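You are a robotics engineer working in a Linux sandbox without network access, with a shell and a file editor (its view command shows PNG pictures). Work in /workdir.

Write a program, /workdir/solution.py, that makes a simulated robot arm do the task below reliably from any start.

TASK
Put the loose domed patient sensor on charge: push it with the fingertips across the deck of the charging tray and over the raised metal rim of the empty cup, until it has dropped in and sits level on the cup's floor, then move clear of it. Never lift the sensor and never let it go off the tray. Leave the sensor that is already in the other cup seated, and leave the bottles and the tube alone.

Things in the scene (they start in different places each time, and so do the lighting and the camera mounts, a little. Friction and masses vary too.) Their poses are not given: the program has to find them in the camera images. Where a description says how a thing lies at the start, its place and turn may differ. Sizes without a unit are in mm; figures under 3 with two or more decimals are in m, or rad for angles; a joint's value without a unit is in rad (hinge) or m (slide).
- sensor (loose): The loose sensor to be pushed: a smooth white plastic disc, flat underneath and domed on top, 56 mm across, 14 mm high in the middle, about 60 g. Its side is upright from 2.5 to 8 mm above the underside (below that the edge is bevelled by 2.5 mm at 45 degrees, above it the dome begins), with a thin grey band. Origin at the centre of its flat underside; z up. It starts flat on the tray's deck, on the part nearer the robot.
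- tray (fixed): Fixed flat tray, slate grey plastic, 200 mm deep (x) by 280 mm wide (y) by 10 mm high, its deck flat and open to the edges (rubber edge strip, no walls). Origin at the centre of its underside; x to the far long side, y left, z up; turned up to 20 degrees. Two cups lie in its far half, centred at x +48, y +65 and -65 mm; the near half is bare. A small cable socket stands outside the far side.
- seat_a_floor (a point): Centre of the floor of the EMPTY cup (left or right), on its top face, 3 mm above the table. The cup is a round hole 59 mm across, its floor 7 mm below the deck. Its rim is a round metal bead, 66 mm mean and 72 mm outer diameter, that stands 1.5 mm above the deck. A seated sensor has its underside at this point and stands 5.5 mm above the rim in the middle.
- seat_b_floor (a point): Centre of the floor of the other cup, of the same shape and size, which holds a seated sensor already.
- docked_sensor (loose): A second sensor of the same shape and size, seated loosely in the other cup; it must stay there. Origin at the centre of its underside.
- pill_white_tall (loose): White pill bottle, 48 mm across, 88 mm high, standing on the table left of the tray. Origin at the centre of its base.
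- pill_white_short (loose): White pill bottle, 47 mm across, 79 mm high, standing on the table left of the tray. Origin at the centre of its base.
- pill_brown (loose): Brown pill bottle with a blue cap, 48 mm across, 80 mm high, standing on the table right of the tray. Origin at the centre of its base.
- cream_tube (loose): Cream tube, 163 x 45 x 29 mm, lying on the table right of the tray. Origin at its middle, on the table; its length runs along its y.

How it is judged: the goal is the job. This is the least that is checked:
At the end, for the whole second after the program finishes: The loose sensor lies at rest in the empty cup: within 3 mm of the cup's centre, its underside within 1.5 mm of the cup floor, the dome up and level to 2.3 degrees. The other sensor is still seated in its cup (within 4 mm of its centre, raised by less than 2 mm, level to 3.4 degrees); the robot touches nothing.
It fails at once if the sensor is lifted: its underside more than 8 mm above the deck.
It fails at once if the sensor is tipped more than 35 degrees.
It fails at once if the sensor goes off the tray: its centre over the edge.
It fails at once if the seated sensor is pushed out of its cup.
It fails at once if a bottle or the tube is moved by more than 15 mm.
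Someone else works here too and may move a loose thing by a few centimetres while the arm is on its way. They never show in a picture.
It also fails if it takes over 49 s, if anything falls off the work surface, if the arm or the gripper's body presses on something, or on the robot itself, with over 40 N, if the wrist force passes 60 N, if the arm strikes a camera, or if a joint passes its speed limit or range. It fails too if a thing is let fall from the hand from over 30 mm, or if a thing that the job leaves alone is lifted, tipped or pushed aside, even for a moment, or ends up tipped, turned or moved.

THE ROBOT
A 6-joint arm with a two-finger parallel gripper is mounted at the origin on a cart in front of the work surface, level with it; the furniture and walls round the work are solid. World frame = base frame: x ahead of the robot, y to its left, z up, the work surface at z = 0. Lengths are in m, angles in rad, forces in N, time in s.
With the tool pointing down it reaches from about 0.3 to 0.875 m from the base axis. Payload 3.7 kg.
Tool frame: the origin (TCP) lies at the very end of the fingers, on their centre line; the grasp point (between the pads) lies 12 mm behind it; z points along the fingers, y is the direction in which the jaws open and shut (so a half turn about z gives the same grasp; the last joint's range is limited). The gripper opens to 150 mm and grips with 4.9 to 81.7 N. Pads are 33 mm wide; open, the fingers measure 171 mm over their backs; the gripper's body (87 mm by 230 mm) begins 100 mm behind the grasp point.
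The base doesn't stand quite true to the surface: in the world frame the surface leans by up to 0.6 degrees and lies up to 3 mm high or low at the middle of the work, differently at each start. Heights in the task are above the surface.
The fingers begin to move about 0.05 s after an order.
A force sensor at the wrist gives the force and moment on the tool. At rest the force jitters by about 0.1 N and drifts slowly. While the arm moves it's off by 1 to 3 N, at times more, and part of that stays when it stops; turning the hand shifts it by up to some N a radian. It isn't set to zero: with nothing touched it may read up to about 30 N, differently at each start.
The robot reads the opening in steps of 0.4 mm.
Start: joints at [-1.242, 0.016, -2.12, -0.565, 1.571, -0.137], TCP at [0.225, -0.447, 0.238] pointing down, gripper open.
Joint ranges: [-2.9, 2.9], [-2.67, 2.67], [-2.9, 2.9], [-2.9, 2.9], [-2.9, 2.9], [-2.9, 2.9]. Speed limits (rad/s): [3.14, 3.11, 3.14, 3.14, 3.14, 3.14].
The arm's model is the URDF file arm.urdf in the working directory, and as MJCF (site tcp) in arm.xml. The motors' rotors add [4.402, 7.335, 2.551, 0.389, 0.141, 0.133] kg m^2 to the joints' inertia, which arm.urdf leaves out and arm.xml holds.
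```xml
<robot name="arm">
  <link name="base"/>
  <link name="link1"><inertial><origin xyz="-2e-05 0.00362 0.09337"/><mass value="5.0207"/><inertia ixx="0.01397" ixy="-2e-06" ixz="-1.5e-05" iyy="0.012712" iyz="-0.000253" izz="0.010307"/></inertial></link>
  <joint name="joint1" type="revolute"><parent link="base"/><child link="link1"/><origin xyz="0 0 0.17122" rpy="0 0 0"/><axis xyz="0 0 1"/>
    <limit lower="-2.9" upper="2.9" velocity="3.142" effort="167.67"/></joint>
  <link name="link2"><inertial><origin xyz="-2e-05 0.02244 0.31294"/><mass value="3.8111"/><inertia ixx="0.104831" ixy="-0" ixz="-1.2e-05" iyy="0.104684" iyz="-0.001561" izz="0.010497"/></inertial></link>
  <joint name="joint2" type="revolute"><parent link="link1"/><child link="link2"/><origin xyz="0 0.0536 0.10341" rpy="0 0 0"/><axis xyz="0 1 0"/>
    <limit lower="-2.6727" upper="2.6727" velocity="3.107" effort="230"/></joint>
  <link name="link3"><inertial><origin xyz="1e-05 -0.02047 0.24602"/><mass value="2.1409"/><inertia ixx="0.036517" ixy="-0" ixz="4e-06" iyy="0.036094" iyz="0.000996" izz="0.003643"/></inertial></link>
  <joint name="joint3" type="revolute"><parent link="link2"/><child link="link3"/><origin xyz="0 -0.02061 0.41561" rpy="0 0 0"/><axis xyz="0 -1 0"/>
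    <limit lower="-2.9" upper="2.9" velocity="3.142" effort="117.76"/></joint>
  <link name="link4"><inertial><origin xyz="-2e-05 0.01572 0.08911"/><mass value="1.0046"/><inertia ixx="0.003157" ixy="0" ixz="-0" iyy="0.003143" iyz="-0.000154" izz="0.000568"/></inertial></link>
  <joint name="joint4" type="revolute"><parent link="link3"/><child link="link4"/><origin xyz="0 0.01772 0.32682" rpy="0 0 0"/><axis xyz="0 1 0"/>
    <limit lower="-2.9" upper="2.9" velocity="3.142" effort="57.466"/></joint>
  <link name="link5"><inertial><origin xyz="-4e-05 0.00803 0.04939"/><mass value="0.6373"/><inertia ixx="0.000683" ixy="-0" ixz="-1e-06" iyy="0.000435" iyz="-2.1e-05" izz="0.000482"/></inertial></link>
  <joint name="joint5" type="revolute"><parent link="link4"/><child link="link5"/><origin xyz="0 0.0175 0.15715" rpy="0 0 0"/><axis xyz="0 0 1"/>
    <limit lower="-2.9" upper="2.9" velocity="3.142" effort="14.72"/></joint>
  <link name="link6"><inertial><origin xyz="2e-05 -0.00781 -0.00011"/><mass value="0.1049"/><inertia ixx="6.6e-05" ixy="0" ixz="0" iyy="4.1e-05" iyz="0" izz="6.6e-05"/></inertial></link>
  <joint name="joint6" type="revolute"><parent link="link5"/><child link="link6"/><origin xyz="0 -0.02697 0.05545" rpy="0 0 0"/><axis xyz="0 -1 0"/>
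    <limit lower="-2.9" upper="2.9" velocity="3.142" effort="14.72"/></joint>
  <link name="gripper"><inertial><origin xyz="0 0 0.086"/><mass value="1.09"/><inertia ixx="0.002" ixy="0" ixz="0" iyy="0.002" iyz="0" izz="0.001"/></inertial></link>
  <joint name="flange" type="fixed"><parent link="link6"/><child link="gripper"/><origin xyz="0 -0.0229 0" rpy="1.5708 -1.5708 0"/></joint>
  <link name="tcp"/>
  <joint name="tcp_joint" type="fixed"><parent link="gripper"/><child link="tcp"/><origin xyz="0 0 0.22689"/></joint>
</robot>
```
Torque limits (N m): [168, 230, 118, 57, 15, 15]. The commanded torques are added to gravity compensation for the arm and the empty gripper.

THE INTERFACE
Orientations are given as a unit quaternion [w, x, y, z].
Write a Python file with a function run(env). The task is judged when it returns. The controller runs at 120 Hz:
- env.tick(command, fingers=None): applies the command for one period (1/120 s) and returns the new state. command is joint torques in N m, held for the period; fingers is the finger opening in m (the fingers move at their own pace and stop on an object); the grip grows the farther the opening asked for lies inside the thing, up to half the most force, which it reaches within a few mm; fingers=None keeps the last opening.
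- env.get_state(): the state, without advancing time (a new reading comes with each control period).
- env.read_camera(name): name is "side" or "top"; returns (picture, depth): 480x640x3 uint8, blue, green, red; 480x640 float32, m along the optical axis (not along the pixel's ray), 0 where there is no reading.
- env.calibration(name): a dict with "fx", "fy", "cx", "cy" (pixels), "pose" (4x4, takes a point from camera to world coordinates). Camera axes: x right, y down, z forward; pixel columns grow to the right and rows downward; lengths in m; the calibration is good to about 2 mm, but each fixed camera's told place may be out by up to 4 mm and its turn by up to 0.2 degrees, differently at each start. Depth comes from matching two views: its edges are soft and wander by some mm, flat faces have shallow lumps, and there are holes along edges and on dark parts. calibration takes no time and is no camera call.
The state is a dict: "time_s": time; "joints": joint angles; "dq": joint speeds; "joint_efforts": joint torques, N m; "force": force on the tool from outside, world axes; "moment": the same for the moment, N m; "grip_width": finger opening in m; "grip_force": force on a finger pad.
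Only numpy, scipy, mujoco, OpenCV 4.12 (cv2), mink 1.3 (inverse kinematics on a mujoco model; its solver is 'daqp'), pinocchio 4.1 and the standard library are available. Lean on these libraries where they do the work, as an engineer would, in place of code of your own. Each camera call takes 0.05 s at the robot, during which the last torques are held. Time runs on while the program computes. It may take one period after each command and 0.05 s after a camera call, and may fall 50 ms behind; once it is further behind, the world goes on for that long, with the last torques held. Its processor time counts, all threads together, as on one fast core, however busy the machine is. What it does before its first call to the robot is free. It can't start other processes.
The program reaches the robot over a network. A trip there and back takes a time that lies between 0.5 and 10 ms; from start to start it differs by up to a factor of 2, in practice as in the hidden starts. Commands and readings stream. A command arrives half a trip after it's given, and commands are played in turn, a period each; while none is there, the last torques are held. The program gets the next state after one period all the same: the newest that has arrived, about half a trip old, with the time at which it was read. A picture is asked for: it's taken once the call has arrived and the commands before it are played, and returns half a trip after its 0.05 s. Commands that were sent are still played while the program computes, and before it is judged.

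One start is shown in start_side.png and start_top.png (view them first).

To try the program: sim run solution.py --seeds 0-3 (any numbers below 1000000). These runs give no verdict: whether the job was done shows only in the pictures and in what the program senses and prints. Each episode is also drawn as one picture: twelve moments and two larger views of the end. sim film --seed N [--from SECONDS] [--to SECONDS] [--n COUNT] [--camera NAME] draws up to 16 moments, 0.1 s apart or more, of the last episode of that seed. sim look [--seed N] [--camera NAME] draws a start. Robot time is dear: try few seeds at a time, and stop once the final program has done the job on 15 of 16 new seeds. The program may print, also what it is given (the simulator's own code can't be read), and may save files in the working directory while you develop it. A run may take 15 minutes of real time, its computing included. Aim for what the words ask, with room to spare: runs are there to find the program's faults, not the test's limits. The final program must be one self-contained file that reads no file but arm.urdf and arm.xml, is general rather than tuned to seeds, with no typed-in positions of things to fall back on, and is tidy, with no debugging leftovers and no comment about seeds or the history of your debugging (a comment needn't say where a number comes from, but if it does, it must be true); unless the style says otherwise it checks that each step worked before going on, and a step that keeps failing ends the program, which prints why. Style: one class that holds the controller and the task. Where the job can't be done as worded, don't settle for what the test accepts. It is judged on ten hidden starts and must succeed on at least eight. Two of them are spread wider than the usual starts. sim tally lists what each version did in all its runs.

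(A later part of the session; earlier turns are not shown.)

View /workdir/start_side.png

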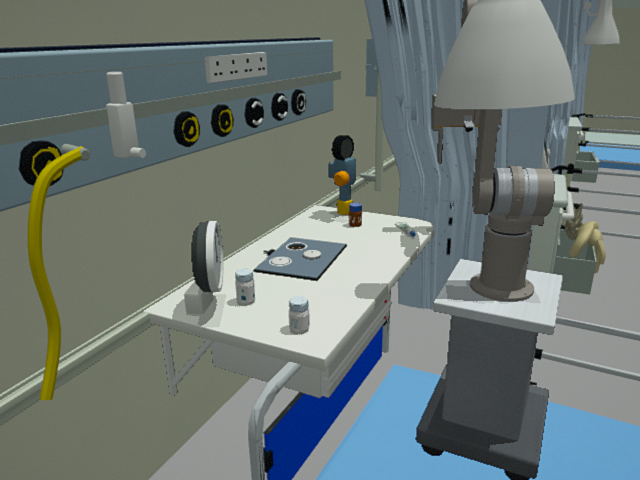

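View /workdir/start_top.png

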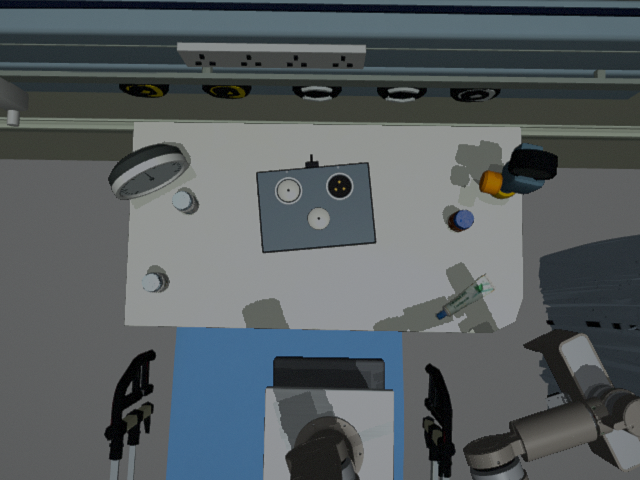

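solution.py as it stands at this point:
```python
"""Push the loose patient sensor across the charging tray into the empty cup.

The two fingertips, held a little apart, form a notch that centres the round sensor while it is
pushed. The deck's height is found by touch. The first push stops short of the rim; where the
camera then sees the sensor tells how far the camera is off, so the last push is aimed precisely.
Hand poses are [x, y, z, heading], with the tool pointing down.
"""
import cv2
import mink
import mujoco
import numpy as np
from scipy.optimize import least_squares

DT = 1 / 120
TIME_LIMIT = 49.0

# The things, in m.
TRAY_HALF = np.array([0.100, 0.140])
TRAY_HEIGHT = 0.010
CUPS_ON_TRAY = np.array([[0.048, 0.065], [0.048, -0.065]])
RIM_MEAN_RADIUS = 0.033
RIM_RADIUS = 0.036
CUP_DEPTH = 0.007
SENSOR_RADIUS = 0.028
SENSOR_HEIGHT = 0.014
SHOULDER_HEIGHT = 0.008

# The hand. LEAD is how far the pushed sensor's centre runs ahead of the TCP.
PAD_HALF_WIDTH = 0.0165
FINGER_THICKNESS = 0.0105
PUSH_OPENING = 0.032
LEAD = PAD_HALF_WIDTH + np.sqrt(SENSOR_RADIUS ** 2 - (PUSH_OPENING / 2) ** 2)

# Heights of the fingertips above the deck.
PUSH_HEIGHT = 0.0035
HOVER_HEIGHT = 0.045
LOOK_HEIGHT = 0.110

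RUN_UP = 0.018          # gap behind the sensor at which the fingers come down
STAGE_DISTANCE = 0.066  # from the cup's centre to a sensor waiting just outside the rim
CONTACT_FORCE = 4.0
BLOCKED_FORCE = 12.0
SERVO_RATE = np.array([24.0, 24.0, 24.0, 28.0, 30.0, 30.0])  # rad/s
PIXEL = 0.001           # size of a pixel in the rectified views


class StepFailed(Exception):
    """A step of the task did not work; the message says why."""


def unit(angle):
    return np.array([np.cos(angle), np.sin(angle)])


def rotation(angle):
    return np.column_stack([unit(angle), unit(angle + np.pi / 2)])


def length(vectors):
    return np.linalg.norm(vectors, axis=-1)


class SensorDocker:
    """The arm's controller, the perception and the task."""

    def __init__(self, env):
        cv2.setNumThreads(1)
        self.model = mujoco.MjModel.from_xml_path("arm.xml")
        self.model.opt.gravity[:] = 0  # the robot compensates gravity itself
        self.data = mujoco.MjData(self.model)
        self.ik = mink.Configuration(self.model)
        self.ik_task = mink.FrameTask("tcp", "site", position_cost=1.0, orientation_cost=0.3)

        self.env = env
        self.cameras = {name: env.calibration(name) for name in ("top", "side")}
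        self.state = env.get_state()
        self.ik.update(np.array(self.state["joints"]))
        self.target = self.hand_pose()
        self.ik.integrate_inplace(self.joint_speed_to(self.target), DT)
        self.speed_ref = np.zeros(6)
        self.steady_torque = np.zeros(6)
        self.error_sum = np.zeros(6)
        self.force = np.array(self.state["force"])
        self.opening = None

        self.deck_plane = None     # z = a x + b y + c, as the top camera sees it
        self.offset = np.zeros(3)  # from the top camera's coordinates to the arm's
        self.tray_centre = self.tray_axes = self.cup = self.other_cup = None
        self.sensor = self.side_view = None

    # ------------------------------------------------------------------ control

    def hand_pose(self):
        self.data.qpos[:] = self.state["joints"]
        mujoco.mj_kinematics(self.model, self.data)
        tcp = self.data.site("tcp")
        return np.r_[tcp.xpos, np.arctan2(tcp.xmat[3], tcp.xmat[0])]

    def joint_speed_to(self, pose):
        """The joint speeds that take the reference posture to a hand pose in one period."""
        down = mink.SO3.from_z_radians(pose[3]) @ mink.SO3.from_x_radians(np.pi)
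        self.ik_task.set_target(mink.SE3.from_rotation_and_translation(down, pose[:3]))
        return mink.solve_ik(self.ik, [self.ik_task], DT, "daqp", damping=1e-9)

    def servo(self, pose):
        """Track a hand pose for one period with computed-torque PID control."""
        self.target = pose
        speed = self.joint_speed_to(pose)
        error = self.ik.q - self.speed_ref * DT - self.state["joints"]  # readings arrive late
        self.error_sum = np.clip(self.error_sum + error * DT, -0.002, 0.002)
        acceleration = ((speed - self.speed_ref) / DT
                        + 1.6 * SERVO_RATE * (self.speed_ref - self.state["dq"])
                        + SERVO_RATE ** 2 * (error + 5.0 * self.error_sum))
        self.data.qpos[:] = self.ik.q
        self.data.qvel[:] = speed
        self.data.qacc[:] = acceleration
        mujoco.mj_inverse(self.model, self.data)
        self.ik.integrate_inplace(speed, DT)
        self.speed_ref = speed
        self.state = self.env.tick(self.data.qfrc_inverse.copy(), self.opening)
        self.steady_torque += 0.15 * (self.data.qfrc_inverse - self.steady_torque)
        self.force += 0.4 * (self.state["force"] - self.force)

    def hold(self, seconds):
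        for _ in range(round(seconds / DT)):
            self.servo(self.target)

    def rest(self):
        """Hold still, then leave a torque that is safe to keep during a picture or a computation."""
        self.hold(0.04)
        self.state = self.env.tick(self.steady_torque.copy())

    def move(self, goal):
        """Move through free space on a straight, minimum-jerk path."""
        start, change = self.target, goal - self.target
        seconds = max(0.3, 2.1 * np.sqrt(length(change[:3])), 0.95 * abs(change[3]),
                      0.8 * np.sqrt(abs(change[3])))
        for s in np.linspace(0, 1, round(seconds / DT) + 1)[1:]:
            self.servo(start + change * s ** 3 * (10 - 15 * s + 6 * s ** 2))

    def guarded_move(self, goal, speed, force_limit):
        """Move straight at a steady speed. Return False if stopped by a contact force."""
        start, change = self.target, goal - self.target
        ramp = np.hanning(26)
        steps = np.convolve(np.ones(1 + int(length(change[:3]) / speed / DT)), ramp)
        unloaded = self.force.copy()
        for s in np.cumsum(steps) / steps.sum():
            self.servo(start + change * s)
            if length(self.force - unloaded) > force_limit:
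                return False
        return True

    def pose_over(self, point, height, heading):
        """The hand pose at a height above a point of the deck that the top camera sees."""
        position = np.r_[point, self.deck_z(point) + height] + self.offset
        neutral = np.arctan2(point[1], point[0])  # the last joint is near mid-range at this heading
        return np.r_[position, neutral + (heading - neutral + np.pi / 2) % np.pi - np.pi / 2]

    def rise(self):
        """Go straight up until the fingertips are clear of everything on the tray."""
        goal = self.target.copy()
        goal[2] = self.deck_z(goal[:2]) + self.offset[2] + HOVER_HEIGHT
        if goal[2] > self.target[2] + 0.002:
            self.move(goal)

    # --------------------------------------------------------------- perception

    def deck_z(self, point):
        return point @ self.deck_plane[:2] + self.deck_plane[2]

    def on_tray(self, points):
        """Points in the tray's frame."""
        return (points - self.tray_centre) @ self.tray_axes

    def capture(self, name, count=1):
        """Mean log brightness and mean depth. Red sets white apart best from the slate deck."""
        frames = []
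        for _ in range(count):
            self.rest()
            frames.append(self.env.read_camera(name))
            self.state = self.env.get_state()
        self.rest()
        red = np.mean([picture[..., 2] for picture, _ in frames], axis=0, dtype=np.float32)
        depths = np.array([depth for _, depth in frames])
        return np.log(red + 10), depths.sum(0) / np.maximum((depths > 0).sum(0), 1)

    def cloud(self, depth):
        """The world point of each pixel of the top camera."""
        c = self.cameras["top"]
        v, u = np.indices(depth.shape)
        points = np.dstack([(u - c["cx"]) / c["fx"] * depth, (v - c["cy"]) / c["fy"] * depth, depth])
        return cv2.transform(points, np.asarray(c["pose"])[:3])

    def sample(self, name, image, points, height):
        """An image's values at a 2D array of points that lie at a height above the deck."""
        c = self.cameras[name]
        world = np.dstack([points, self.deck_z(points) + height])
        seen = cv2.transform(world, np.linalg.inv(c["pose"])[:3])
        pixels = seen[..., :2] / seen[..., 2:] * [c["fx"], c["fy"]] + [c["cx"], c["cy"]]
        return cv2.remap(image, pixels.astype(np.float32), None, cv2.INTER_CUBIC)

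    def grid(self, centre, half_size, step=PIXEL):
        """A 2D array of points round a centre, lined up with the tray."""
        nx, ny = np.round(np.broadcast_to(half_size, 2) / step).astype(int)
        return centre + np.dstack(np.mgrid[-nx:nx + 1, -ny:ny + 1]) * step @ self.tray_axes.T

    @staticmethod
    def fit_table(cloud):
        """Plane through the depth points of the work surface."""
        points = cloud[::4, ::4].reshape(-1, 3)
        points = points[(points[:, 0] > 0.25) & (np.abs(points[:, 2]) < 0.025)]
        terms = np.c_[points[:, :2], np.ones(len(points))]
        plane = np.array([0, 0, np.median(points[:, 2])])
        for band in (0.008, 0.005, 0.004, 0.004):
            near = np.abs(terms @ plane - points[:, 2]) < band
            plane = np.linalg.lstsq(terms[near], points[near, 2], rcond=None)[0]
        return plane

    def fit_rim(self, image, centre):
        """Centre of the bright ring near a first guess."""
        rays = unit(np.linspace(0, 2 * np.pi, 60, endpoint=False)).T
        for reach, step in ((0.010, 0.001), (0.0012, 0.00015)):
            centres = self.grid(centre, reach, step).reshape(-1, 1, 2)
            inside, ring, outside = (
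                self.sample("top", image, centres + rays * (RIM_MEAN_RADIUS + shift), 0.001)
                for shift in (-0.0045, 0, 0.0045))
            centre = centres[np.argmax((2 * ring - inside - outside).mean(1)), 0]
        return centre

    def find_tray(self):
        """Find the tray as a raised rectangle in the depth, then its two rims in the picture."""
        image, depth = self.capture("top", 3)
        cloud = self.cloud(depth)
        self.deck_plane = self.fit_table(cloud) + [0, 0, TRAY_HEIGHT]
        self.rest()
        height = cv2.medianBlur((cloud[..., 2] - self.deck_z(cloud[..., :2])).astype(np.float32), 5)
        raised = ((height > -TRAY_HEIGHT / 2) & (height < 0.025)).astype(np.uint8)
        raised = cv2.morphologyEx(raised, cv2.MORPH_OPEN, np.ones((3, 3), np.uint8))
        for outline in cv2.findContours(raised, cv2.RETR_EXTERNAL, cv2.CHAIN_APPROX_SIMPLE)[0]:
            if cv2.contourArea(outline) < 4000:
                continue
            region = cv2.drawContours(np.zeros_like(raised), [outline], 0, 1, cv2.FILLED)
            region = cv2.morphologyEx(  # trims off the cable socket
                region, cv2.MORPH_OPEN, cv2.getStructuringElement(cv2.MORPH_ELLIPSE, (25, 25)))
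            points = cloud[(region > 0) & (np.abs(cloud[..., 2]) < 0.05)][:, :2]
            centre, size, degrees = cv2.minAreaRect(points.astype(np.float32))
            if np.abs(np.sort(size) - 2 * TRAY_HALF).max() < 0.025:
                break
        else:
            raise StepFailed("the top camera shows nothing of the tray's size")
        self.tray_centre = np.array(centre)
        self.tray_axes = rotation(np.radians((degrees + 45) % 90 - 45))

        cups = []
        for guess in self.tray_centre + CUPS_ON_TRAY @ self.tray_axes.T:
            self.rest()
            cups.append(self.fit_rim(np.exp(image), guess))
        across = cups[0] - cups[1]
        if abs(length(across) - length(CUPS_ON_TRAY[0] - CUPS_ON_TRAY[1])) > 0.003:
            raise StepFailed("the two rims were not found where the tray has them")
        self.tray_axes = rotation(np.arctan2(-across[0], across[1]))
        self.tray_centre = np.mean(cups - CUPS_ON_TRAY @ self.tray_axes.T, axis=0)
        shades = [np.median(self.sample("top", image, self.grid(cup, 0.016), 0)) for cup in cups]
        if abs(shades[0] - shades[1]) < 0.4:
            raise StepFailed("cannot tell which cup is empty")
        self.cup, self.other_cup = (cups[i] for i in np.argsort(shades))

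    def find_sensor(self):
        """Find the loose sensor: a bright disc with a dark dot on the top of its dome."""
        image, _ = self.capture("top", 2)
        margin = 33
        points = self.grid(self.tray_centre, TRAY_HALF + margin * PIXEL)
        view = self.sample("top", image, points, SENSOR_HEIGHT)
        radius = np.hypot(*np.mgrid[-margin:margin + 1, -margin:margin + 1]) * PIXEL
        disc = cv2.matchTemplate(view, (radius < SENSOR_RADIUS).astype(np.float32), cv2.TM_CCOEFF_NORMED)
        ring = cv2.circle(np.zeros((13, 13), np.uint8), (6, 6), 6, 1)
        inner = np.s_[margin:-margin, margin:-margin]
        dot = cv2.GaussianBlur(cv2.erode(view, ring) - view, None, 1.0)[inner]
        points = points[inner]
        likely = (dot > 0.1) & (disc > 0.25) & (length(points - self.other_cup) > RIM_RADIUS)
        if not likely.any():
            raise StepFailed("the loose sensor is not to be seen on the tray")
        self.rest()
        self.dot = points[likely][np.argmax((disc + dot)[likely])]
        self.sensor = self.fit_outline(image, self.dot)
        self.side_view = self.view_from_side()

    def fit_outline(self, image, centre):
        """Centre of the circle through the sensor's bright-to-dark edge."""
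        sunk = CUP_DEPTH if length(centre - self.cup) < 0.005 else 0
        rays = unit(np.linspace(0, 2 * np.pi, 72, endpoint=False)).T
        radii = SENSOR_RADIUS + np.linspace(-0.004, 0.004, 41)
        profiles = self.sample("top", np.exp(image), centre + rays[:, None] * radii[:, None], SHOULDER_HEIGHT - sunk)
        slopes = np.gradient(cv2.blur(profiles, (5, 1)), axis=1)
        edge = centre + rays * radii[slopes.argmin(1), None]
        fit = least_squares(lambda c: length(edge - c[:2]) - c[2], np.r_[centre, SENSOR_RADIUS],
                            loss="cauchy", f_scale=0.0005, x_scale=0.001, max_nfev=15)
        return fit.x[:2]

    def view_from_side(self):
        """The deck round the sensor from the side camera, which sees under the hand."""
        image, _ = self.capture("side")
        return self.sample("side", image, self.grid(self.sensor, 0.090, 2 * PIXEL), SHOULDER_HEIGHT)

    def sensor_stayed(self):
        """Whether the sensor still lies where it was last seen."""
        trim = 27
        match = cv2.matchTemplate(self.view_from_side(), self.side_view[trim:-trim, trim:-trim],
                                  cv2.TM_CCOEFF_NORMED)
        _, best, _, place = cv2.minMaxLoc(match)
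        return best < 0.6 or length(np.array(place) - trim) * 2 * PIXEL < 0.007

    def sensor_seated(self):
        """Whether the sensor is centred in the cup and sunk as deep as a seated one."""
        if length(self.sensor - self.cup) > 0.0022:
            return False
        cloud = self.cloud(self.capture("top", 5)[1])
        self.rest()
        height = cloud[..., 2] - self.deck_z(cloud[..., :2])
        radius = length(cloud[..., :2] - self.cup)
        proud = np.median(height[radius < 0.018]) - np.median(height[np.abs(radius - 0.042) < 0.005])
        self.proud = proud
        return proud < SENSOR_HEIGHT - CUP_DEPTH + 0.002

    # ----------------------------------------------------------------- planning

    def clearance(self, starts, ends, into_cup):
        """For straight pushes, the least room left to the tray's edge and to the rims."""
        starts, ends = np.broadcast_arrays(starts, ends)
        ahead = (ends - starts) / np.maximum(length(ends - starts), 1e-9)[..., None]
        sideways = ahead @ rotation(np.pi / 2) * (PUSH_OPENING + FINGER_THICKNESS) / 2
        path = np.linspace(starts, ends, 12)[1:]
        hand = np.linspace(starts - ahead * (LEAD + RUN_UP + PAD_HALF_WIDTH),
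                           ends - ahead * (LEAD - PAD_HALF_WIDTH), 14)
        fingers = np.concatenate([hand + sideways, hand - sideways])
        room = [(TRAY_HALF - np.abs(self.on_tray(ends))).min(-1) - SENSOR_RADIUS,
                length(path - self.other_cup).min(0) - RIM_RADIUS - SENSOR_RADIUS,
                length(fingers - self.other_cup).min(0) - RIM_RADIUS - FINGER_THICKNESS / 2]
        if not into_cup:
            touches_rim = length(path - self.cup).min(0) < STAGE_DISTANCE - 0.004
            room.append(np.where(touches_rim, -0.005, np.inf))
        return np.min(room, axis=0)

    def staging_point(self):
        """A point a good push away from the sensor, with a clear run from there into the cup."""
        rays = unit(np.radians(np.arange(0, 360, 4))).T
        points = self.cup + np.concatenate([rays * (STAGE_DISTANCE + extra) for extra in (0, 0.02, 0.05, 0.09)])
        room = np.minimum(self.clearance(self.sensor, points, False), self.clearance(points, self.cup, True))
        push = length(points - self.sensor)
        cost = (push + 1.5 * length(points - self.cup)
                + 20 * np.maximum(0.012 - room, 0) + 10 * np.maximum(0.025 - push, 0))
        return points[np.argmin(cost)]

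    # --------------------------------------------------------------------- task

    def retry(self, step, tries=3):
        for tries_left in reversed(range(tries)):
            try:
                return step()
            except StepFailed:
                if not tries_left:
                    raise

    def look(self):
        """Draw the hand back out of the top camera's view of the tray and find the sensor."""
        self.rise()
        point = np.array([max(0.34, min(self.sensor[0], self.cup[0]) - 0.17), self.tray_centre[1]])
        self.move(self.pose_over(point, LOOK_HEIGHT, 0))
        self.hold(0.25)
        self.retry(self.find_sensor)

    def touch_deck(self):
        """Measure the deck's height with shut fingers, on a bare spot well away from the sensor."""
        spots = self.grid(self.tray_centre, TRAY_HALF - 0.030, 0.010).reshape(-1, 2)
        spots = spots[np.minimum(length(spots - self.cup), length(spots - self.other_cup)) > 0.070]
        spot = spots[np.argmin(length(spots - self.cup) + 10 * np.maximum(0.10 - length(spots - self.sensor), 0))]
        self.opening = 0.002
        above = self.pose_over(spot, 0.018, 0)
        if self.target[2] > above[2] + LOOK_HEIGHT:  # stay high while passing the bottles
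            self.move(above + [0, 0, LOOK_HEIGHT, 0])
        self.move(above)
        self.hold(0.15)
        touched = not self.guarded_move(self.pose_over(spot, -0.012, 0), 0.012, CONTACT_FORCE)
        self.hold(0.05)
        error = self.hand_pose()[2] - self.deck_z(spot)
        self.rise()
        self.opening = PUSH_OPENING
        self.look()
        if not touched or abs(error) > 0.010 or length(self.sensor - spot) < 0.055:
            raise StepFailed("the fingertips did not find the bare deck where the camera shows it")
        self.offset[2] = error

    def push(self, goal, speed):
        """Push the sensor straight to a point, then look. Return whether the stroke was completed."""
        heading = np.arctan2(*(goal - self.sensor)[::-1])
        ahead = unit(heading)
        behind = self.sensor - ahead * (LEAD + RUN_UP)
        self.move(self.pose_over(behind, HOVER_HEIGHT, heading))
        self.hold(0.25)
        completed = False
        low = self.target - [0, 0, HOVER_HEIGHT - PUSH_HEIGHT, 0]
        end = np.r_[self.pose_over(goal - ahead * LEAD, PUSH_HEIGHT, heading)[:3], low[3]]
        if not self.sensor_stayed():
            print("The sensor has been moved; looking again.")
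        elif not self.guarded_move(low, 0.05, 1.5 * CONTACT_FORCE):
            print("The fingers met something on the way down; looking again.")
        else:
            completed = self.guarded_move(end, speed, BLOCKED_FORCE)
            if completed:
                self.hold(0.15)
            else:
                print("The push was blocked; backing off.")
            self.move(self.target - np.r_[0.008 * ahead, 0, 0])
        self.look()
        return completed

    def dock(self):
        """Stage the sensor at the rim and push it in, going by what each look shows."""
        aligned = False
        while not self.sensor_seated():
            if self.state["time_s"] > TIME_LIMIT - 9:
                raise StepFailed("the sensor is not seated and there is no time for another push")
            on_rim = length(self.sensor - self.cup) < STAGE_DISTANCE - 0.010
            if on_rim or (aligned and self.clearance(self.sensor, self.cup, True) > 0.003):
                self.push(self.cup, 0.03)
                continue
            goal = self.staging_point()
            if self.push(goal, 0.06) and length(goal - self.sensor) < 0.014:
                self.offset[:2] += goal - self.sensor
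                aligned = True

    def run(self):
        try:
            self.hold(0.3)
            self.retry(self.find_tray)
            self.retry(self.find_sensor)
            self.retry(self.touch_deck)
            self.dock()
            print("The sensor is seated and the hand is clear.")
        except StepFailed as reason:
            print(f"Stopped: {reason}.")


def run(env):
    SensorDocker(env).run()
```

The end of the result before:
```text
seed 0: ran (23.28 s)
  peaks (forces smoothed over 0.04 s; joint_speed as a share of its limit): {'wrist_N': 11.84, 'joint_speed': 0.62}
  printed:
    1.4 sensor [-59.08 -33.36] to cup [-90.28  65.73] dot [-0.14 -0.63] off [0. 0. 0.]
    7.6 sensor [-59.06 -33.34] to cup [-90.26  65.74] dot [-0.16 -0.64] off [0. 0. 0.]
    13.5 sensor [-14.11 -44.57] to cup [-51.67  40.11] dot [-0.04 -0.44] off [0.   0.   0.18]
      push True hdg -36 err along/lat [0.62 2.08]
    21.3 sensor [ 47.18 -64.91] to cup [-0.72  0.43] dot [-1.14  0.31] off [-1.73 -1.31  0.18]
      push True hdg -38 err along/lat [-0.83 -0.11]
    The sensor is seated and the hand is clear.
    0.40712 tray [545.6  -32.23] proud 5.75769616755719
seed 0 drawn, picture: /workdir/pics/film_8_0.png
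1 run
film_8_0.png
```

```bash
cd /workdir; cat > pl.py <<'E'
import pickle,sys,numpy as np,cv2
d=pickle.load(open(f'data/r_{sys.argv[1]}.pkl','rb'));L=d['log'];t=L[:,0]
def plot(Y,lim,name):
    im=np.full((230,1600,3),255,'u1');X=t/t[-1]*1590
    for s in range(int(t[-1])+1):x=int(s/t[-1]*1590);cv2.line(im,(x,0),(x,230),(225,)*3);cv2.putText(im,str(s),(x,225),0,.4,0)
    for y in(0,57,115,172):cv2.line(im,(0,y),(1600,y),(200,)*3)
    for y,c in zip(Y.T,[(0,0,255),(0,160,0),(255,0,0),(0,0,0),(200,0,200),(0,180,220)]):cv2.polylines(im,[np.c_[X,115-y/lim*115].astype('i4')],False,c)
    cv2.putText(im,f'{name} +-{lim}',(5,15),0,.5,0);return im
ims=[np.exp(r[0])-10 for _,n,r in d['ims'] if n=='top']
row=np.hstack([cv2.resize(i[140:340,230:430].clip(0,255).astype('u1'),(400,400),interpolation=cv2.INTER_CUBIC) for i in ims[-5:-1]])
cv2.imwrite('v.png',np.vstack([plot((L[:,5:8]-L[:,1:4])*1e3,4,'err mm'),plot(L[:,9:12]-L[0,9:12],12,'F'),plot(L[:,[7]]*1e3-10,20,'z'),plot(L[:,30:36],16,'tau'),np.dstack([row]*3)]))
E
python3 pl.py 0.40712
```

View /workdir/v.png

View /workdir/pics/film_8_0.png

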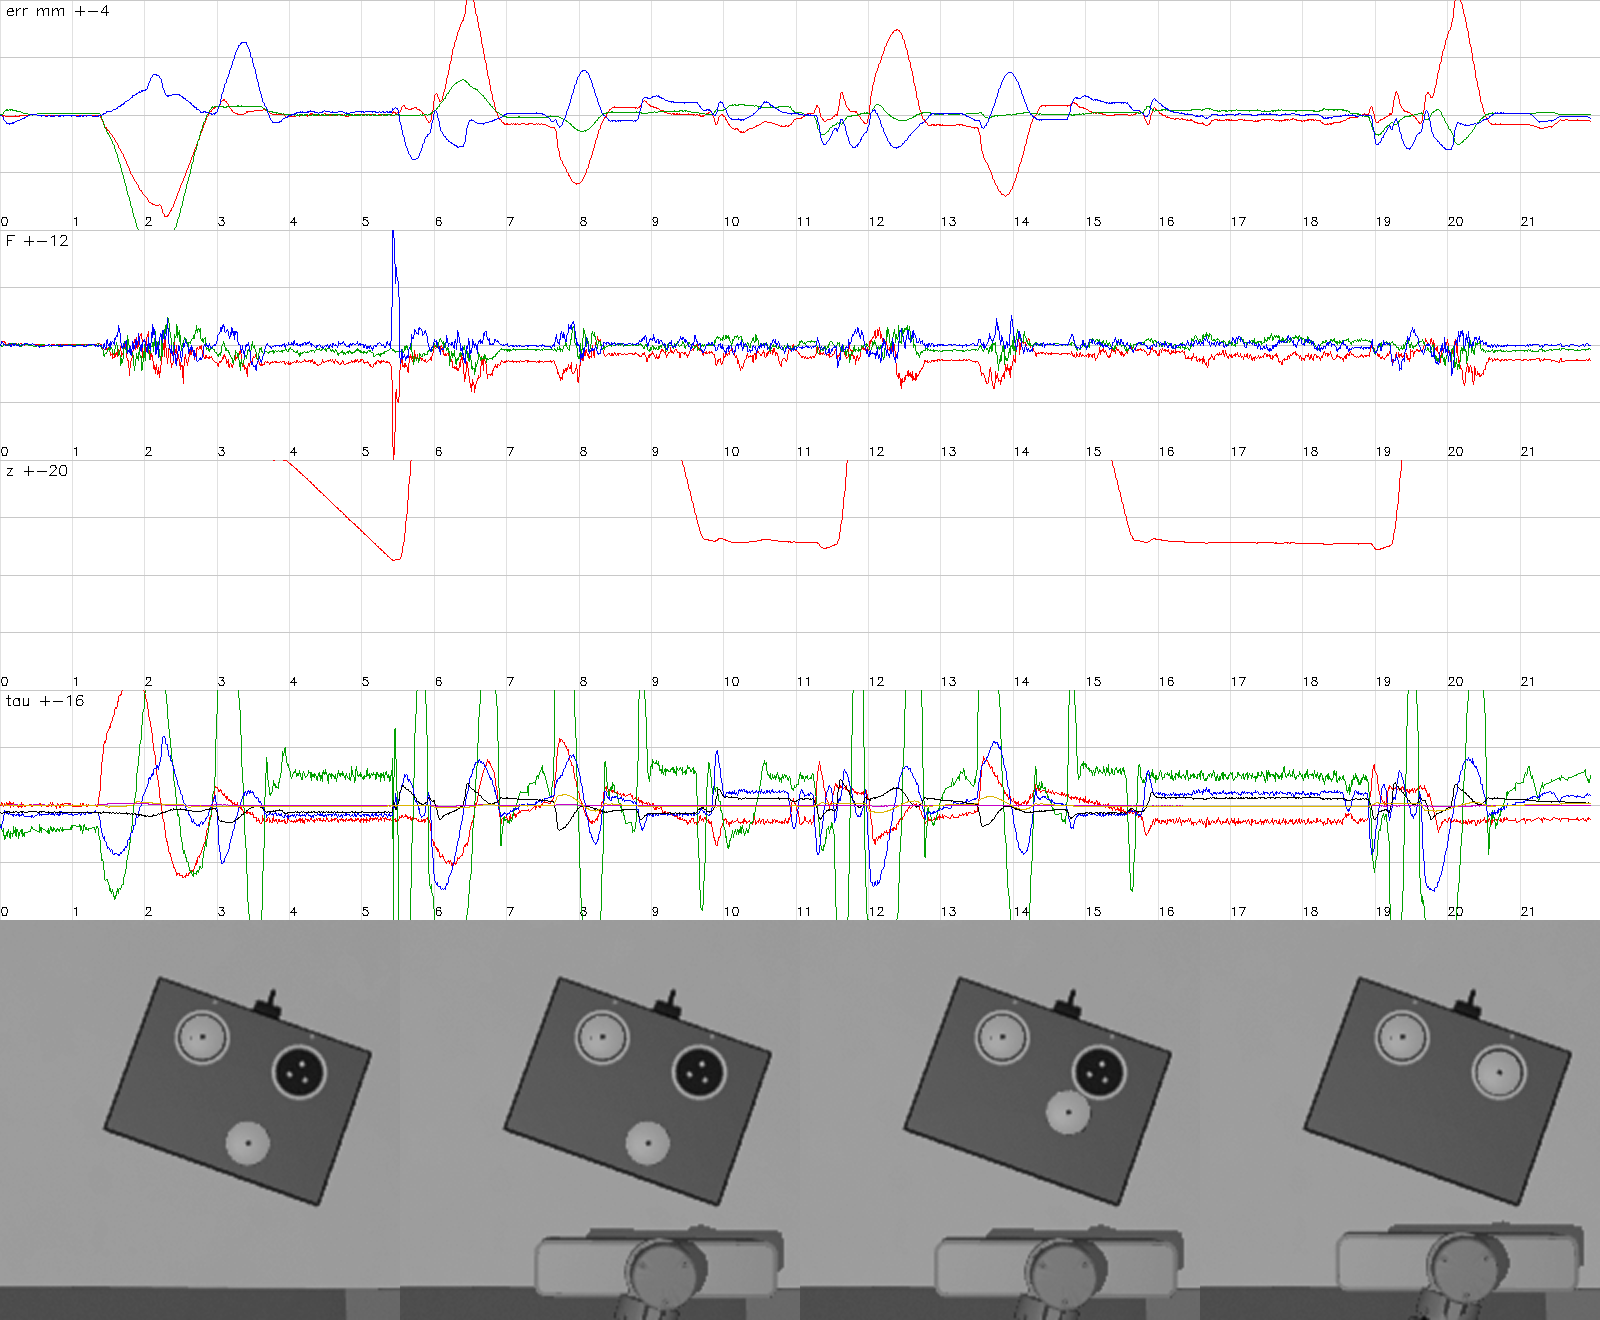

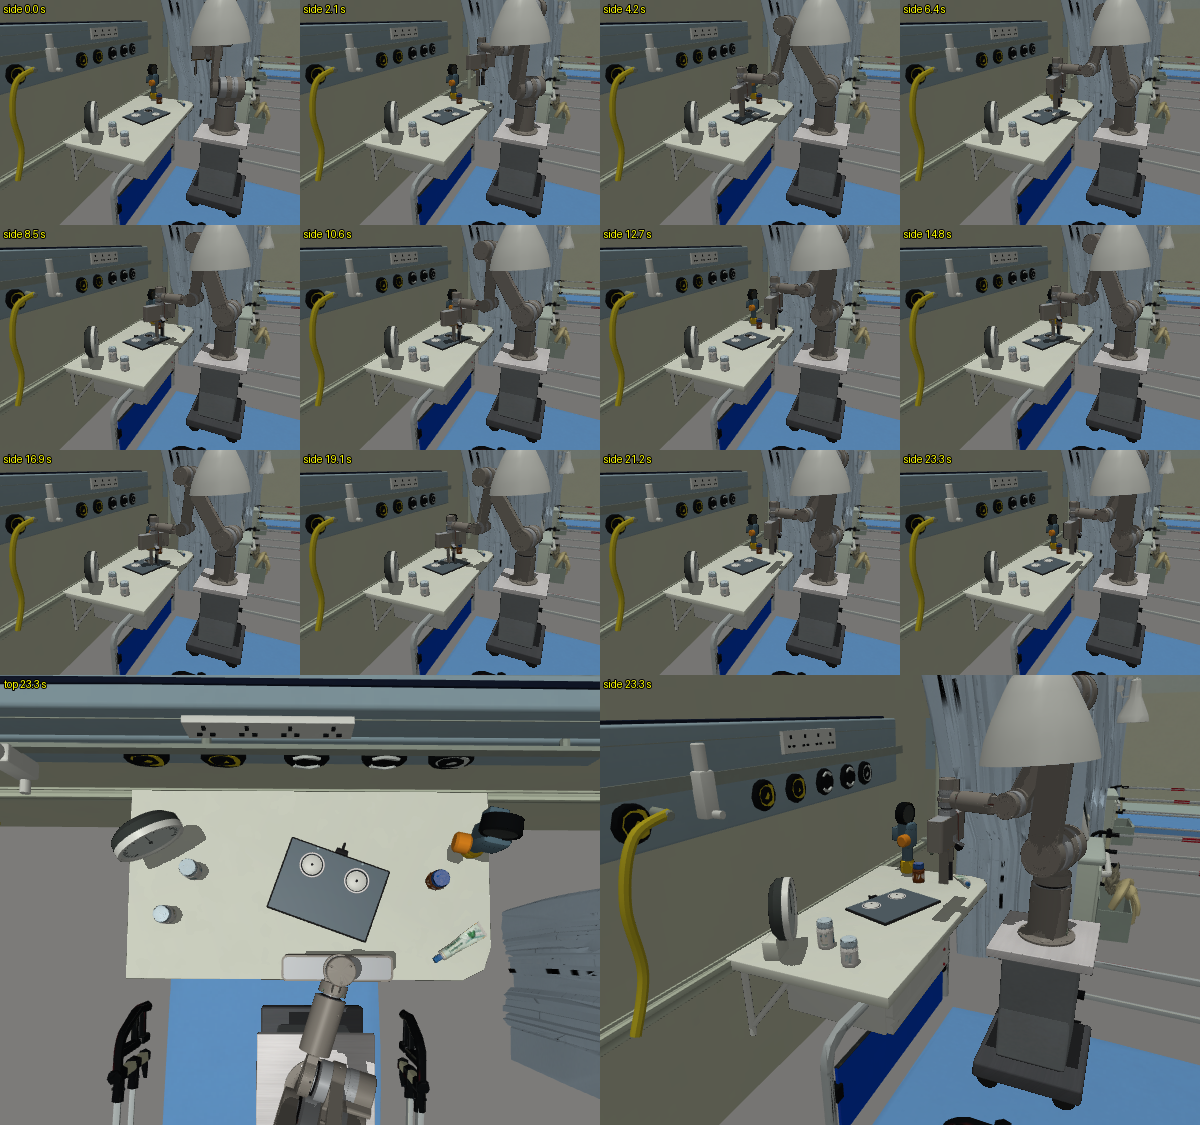

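```bash
cd /workdir; python3 - <<'E'
s=open('solution.py').read()
s=s.replace('''        self.data = mujoco.MjData''','''        self.model.jnt_range[:] *= 0.99  # keeps the inverse kinematics off the joints' stops
        self.model.opt.disableflags |= mujoco.mjtDisableBit.mjDSBL_CONSTRAINT
        self.data = mujoco.MjData''')
s=s.replace('''        self.ik_task =''','''        self.ik_limits = [mink.ConfigurationLimit(self.model)]
        self.ik_task =''')
s=s.replace('damping=1e-9)','damping=1e-9, limits=self.ik_limits)')
s=s.replace("0), 0.012, CONTACT_FORCE)","0), 0.008, CONTACT_FORCE)").replace("pose_over(spot, 0.018, 0)","pose_over(spot, 0.014, 0)")
s=s.replace("CONTACT_FORCE = 4.0","CONTACT_FORCE = 3.5")
s=s.replace("CONTACT_FORCE = ","MIN_REACH = 0.345       # nearest the hand gets to the base axis at the height of the deck\nCONTACT_FORCE = ")
s=s.replace('''- FINGER_THICKNESS / 2]
''','''- FINGER_THICKNESS / 2,
                length(starts - ahead * (LEAD + RUN_UP)) - MIN_REACH]
''').replace("the least room left to the tray's edge and to the rims.","the least room left to the tray's edge, the rims and the base.")
open('solution.py','w').write(s)
E
cat solution.py devtail.py > dev.py; sim run dev.py --seeds 1-6
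```

```text
seed 1: ran (24.39 s)
  peaks (forces smoothed over 0.04 s; joint_speed as a share of its limit): {'wrist_N': 6.99, 'joint_speed': 0.45}
  printed:
    1.3 sensor [-55.76  15.67] to cup [-123.51   44.66] dot [-0.33  0.24] off [0. 0. 0.]
    8.0 sensor [-55.77  15.69] to cup [-123.53   44.67] dot [-0.32  0.22] off [0. 0. 0.]
    14.3 sensor [ -5.8  -18.28] to cup [-65.53  27.74] dot [-0.28  0.2 ] off [ 0.    0.   -0.14]
      push True hdg -20 err along/lat [-5.05  3.68]
    22.4 sensor [ 47.36 -64.37] to cup [-0.76  0.27] dot [-1.41 -0.07] off [ 3.51 -5.17 -0.14]
      push True hdg -23 err along/lat [-0.8  -0.05]
    The sensor is seated and the hand is clear.
    0.42080 tray [571.23  58.53] proud 7.083847394066616
seed 2: ran (24.92 s)
  peaks (forces smoothed over 0.04 s; joint_speed as a share of its limit): {'wrist_N': 8.13, 'joint_speed': 0.72}
  printed:
    1.3 sensor [-37.25  21.67] to cup [-57.37 107.08] dot [-0.91 -0.43] off [0. 0. 0.]
    8.1 sensor [-37.28  21.69] to cup [-57.4  107.11] dot [-0.89 -0.46] off [0. 0. 0.]
    14.7 sensor [  2.28 -16.46] to cup [-30.21  59.35] dot [-0.42 -0.44] off [ 0.    0.   -3.24]
      push True hdg -64 err along/lat [-0.75  3.47]
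    22.9 sensor [ 47.7  -64.35] to cup [-0.14  0.59] dot [-0.86 -0.42] off [-2.79 -2.19 -3.24]
      push True hdg -63 err along/lat [-0.59  0.14]
    The sensor is seated and the hand is clear.
    0.39112 tray [600.86  32.19] proud 8.332375853644255
seed 3: ran (24.35 s)
  peaks (forces smoothed over 0.04 s; joint_speed as a share of its limit): {'wrist_N': 8.32, 'joint_speed': 0.48}
  printed:
    1.4 sensor [-42.42 -60.07] to cup [-90.55  -0.62] dot [-0.64  1.03] off [0. 0. 0.]
    8.7 sensor [-42.43 -60.07] to cup [-90.55  -0.63] dot [-0.63  1.04] off [0. 0. 0.]
    14.4 sensor [-20.05 -68.55] to cup [-67.71  -7.78] dot [ 0.07 -0.44] off [ 0.    0.   -6.27]
      push True hdg -9 err along/lat [-1.34 -3.43]
    22.4 sensor [ 47.15 -64.51] to cup [-0.87  0.22] dot [-2.17  0.39] off [ 1.87  3.17 -6.27]
      push True hdg 7 err along/lat [-0.84  0.31]
    The sensor is seated and the hand is clear.
    0.39493 tray [600.2  -22.62] proud 5.998568893360824
seed 4: ran (23.45 s)
  peaks (forces smoothed over 0.04 s; joint_speed as a share of its limit): {'wrist_N': 7.52, 'joint_speed': 0.64}
  printed:
    1.3 sensor [-26.06 -48.34] to cup [-66.03  37.32] dot [0.16 0.31] off [0. 0. 0.]
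    7.8 sensor [-26.08 -48.34] to cup [-66.05  37.33] dot [0.18 0.3 ] off [0. 0. 0.]
    13.4 sensor [-14.12 -31.75] to cup [-49.77  49.7 ] dot [ 0.04 -0.27] off [0.   0.   0.51]
      push True hdg 28 err along/lat [-4.63  3.22]
    21.5 sensor [ 47.34 -64.42] to cup [-0.54  0.49] dot [-1.16  0.79] off [ 5.6  -0.65  0.51]
      push True hdg -45 err along/lat [-0.73 -0.04]
    The sensor is seated and the hand is clear.
    0.41918 tray [559.66 -75.  ] proud 6.287307176819127
seed 5: ran (24.77 s)
  peaks (forces smoothed over 0.04 s; joint_speed as a share of its limit): {'wrist_N': 7.43, 'joint_speed': 0.75}
  printed:
    1.3 sensor [-49.09 -78.12] to cup [-117.7  -126.55] dot [0.1 0.1] off [0. 0. 0.]
    7.8 sensor [-49.06 -78.14] to cup [-117.68 -126.57] dot [0.08 0.13] off [0. 0. 0.]
    14.9 sensor [ 3.26 14.38] to cup [-51.89 -43.09] dot [-0.32 -0.33] off [0.   0.   0.22]
      push True hdg 51 err along/lat [-1.35  0.63]
    22.8 sensor [47.7  64.69] to cup [-0.32 -0.11] dot [-0.65  0.41] off [1.33 0.66 0.22]
      push True hdg 40 err along/lat [-0.32  0.12]
    The sensor is seated and the hand is clear.
    0.38496 tray [527.7  -42.46] proud 6.148830815690361
seed 6: ran (23.52 s)
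  peaks (forces smoothed over 0.04 s; joint_speed as a share of its limit): {'wrist_N': 7.25, 'joint_speed': 0.57}
  printed:
    1.3 sensor [-30.78   9.6 ] to cup [-83.19 -48.45] dot [-0.27 -0.58] off [0. 0. 0.]
    8.1 sensor [-30.83   9.61] to cup [-83.23 -48.44] dot [-0.23 -0.59] off [0. 0. 0.]
    13.7 sensor [-4.35 23.64] to cup [-55.66 -36.7 ] dot [-0.71 -0.58] off [ 0.   0.  -0.7]
      push True hdg 26 err along/lat [-0.49 -1.69]
    21.5 sensor [47.19 64.3 ] to cup [-0.86 -0.56] dot [-1.21 -0.2 ] off [-0.31  1.73 -0.7 ]
      push True hdg 33 err along/lat [-1.03  0.  ]
    The sensor is seated and the hand is clear.
    0.40361 tray [520.19  26.74] proud 6.866672315719574
seed 1 drawn, picture: /workdir/pics/film_14_1.png
seed 2 drawn, picture: /workdir/pics/film_14_2.png
seed 3 drawn, picture: /workdir/pics/film_14_3.png
seed 4 drawn, picture: /workdir/pics/film_14_4.png
seed 5 drawn, picture: /workdir/pics/film_14_5.png
seed 6 drawn, picture: /workdir/pics/film_14_6.png
6 run
```

```bash
cd /workdir; cat > df.py <<'E'
import pickle,glob,cv2,numpy as np,os,sys
R=[]
for f in sorted(glob.glob('data/r_*'),key=os.path.getmtime)[-int(sys.argv[1]):]:
    d=pickle.load(open(f,'rb'));T=[(np.exp(r[0])-10).clip(0,255).astype('u1') for _,n,r in d['ims'] if n=='top']
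    R.append(np.dstack([T[0],T[-1],T[-1]])[100:360,90:560])
while len(R)%4:R.append(R[0]*0)
cv2.imwrite('v.png',np.vstack([np.hstack(R[i:i+4]) for i in range(0,len(R),4)]))
E
python3 df.py 7
python3 - <<'E'
s=open('solution.py').read()
s=s.replace('''        heading = np.arctan2(*(goal - self.sensor)[::-1])
        ahead = unit(heading)
''','''        if length(goal - self.sensor) > 0.008:  # a shorter way gives no sure direction
            self.heading = np.arctan2(*(goal - self.sensor)[::-1])
        heading, ahead = self.heading, unit(self.heading)
''')
s=s.replace('''self.side_view = None
''','''self.side_view = None
        self.heading = 0.0         # direction of the latest push
''')
open('solution.py','w').write(s)
E
cat solution.py devtail.py > dev.py; cat >> dev.py <<'E'
_p=Dev.push;short=[0.012,0.006,0.0035]
def p(s,g,v):
    if g is s.cup and short:g=g-unit(s.heading)*short.pop(0);v=0.04
    r=_p(s,g,v)
    k=s.sensor;s.sensor=s.cup
    if length(k-s.cup)<.02:s.sensor_seated();print('   proud',s.proud*1e3)
    s.sensor=k;return r
Dev.push=p
TIME_LIMIT=52
E
sim run dev.py --seeds 6-7
```

View /workdir/v.png

```text
seed 6: stopped at 40.47 s: the program stopped with an error, or used up its computing time (40.47 s)
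  peaks (forces smoothed over 0.04 s; joint_speed as a share of its limit): {'wrist_N': 7.25, 'joint_speed': 0.57}
  printed:
    Traceback (most recent call last):
      File "/workdir/dev.py", line 474, in run
        pickle.dump(dict(log=np.array(d.log),ims=d.ims,**{a:getattr(d,a) for a in 'cameras deck_plane offset tray_centre tray_axes cup other_cup sensor'.split()}),open(f'data/r_{k}.pkl','wb'))
        ~~~~~~~~~~~^^^^^^^^^^^^^^^^^^^^^^^^^^^^^^^^^^^^^^^^^^^^^^^^^^^^^^^^^^^^^^^^^^^^^^^^^^^^^^^^^^^^^^^^^^^^^^^^^^^^^^^^^^^^^^^^^^^^^^^^^^^^^^^^^^^^^^^^^^^^^^^^^^^^^^^^^^^^^^^^^^^^^^^^^^^^^
    OSError: [Errno 27] File too large
    1.3 sensor [-30.78   9.6 ] to cup [-83.19 -48.45] dot [-0.27 -0.58] off [0. 0. 0.]
    8.1 sensor [-30.83   9.61] to cup [-83.23 -48.44] dot [-0.23 -0.59] off [0. 0. 0.]
    13.7 sensor [-4.35 23.64] to cup [-55.66 -36.7 ] dot [-0.71 -0.58] off [ 0.   0.  -0.7]
      push True hdg 26 err along/lat [-0.49 -1.69]
    20.5 sensor [38.69 58.45] to cup [-9.83 -5.67] dot [1.36 0.44] off [-0.31  1.73 -0.7 ]
      push True hdg 35 err along/lat [ 0.56 -0.83]
       proud 7.26422203945635
    26.8 sensor [42.79 60.96] to cup [-5.53 -3.52] dot [0.22 0.02] off [-0.31  1.73 -0.7 ]
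      push True hdg 24 err along/lat [-0.59  0.18]
       proud 8.056277689773781
    32.9 sensor [45.64 63.14] to cup [-2.5  -1.58] dot [-0.65 -0.09] off [-0.31  1.73 -0.7 ]
      push True hdg 30 err along/lat [0.53 0.19]
       proud 7.04549584529935
    39.1 sensor [47.27 64.4 ] to cup [-0.77 -0.47] dot [-1.3  -0.29] off [-0.31  1.73 -0.7 ]
      push True hdg 32 err along/lat [-0.9   0.02]
       proud 4.70994634641474
    The sensor is seated and the hand is clear.
    0.40361 tray [520.19  26.74] proud 4.746529739391416
seed 7: stopped at 40.36 s: the program stopped with an error, or used up its computing time (40.36 s)
  peaks (forces smoothed over 0.04 s; joint_speed as a share of its limit): {'wrist_N': 8.06, 'joint_speed': 0.58}
  printed:
    Traceback (most recent call last):
      File "/workdir/dev.py", line 474, in run
        pickle.dump(dict(log=np.array(d.log),ims=d.ims,**{a:getattr(d,a) for a in 'cameras deck_plane offset tray_centre tray_axes cup other_cup sensor'.split()}),open(f'data/r_{k}.pkl','wb'))
        ~~~~~~~~~~~^^^^^^^^^^^^^^^^^^^^^^^^^^^^^^^^^^^^^^^^^^^^^^^^^^^^^^^^^^^^^^^^^^^^^^^^^^^^^^^^^^^^^^^^^^^^^^^^^^^^^^^^^^^^^^^^^^^^^^^^^^^^^^^^^^^^^^^^^^^^^^^^^^^^^^^^^^^^^^^^^^^^^^^^^^^^^
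    OSError: [Errno 27] File too large
    1.3 sensor [-35.98 -81.31] to cup [-85.52   0.04] dot [0.04 0.31] off [0. 0. 0.]
    7.9 sensor [-35.98 -81.31] to cup [-85.52   0.04] dot [0.04 0.31] off [0. 0. 0.]
    13.7 sensor [-16.97 -63.77] to cup [-63.53  13.66] dot [-0.07 -0.22] off [0.   0.   2.01]
      push True hdg 33 err along/lat [ 0.82 -0.62]
    20.6 sensor [ 40.27 -70.73] to cup [-8.64 -4.02] dot [0.85 0.58] off [-1.02  0.07  2.01]
      push True hdg -21 err along/lat [0.41 2.88]
       proud 9.097563130461024
    26.8 sensor [ 43.95 -69.16] to cup [-4.74 -3.17] dot [0.08 0.15] off [-1.02  0.07  2.01]
      push True hdg 64 err along/lat [-4.36 -3.13]
       proud 9.063505242916163
    32.8 sensor [ 47.01 -67.53] to cup [-1.42 -2.15] dot [-1.08 -0.27] off [-1.02  0.07  2.01]
      push True hdg 72 err along/lat [-2.63 -2.82]
       proud 8.249996021023456
    39.0 sensor [ 48.09 -66.02] to cup [-0.08 -0.87] dot [-1.25 -0.76] off [-1.02  0.07  2.01]
      push True hdg 56 err along/lat [-0.77 -0.41]
       proud 5.619656407435378
    The sensor is seated and the hand is clear.
    0.40436 tray [589.45 179.47] proud 5.316077668980095
seed 6 drawn, picture: /workdir/pics/film_16_6.png
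seed 7 drawn, picture: /workdir/pics/film_16_7.png
2 run
```

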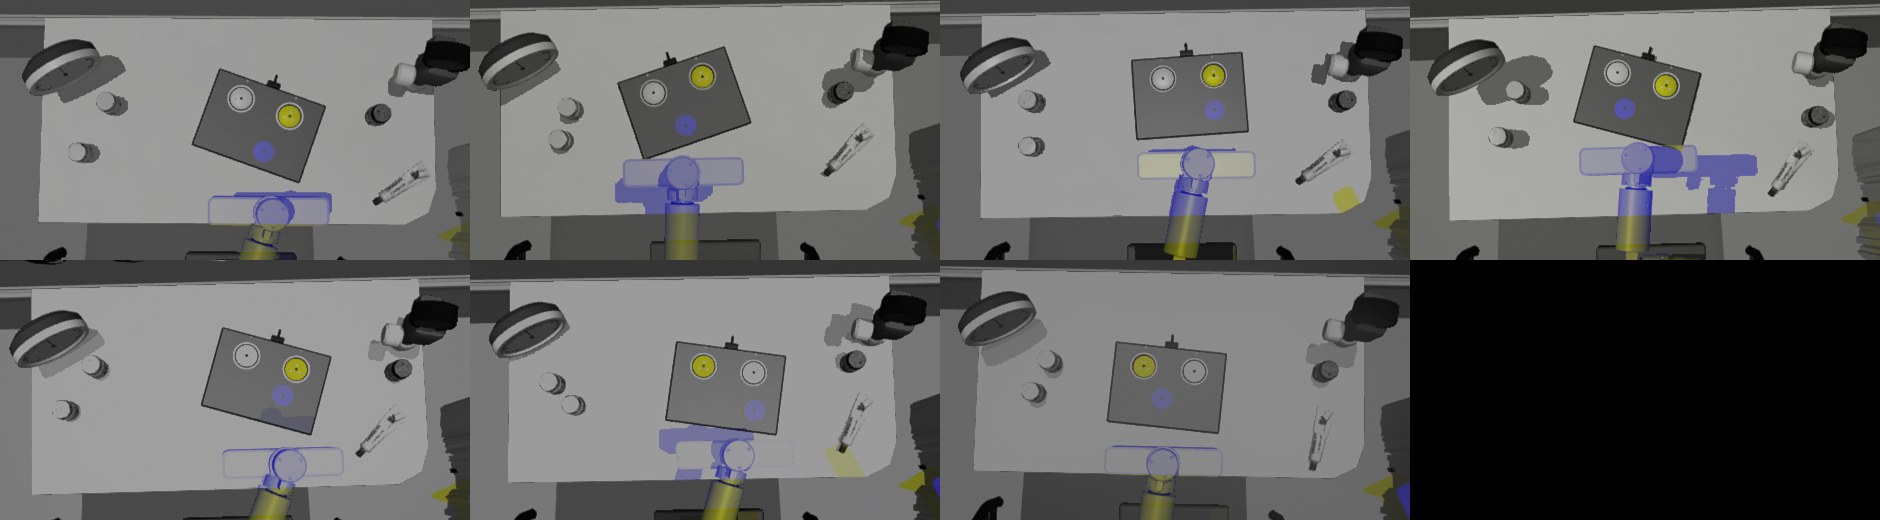

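```bash
cd /workdir; cat > dd.py <<'E'
import pickle,glob,numpy as np,solution as S,os
np.set_printoptions(precision=2,suppress=True)
for f in sorted(glob.glob('data/r_*'),key=os.path.getmtime):
    try:d=pickle.load(open(f,'rb'))
    except Exception: os.remove(f);continue
    r=S.SensorDocker.__new__(S.SensorDocker);r.__dict__.update(d)
    T=[x[1] for _,n,x in d['ims'] if n=='top']
    c=r.cloud(T[-1]);rad=S.length(c[...,:2]-r.cup);o=[]
    for B in (T[:1],T[:3]):
        B=np.array(B);b=B.sum(0)/np.maximum((B>0).sum(0),1)
        ok=(b>0)&(T[-1]>0);D=b-T[-1];m=ok&(rad<.02)
        o+=[np.median(D[m]),np.median(D[m])-np.median(D[ok&(abs(rad-.042)<.005)])]
    print(f,np.array(o)*1e3,m.sum())
E
python3 dd.py
```

View /workdir/pics/film_16_7.png

```text
data/r_0.40712.pkl [12.42 12.63 12.23 12.25] 196
data/r_0.42080.pkl [13.55 13.7  13.02 13.6 ] 197
data/r_0.39493.pkl [13.18 13.13 12.73 12.57] 197
data/r_0.39112.pkl [15.07 15.39 15.36 15.48] 187
data/r_0.41918.pkl [12.4  12.13 12.66 12.42] 195
data/r_0.38496.pkl [13.13 12.65 12.92 12.77] 190
```

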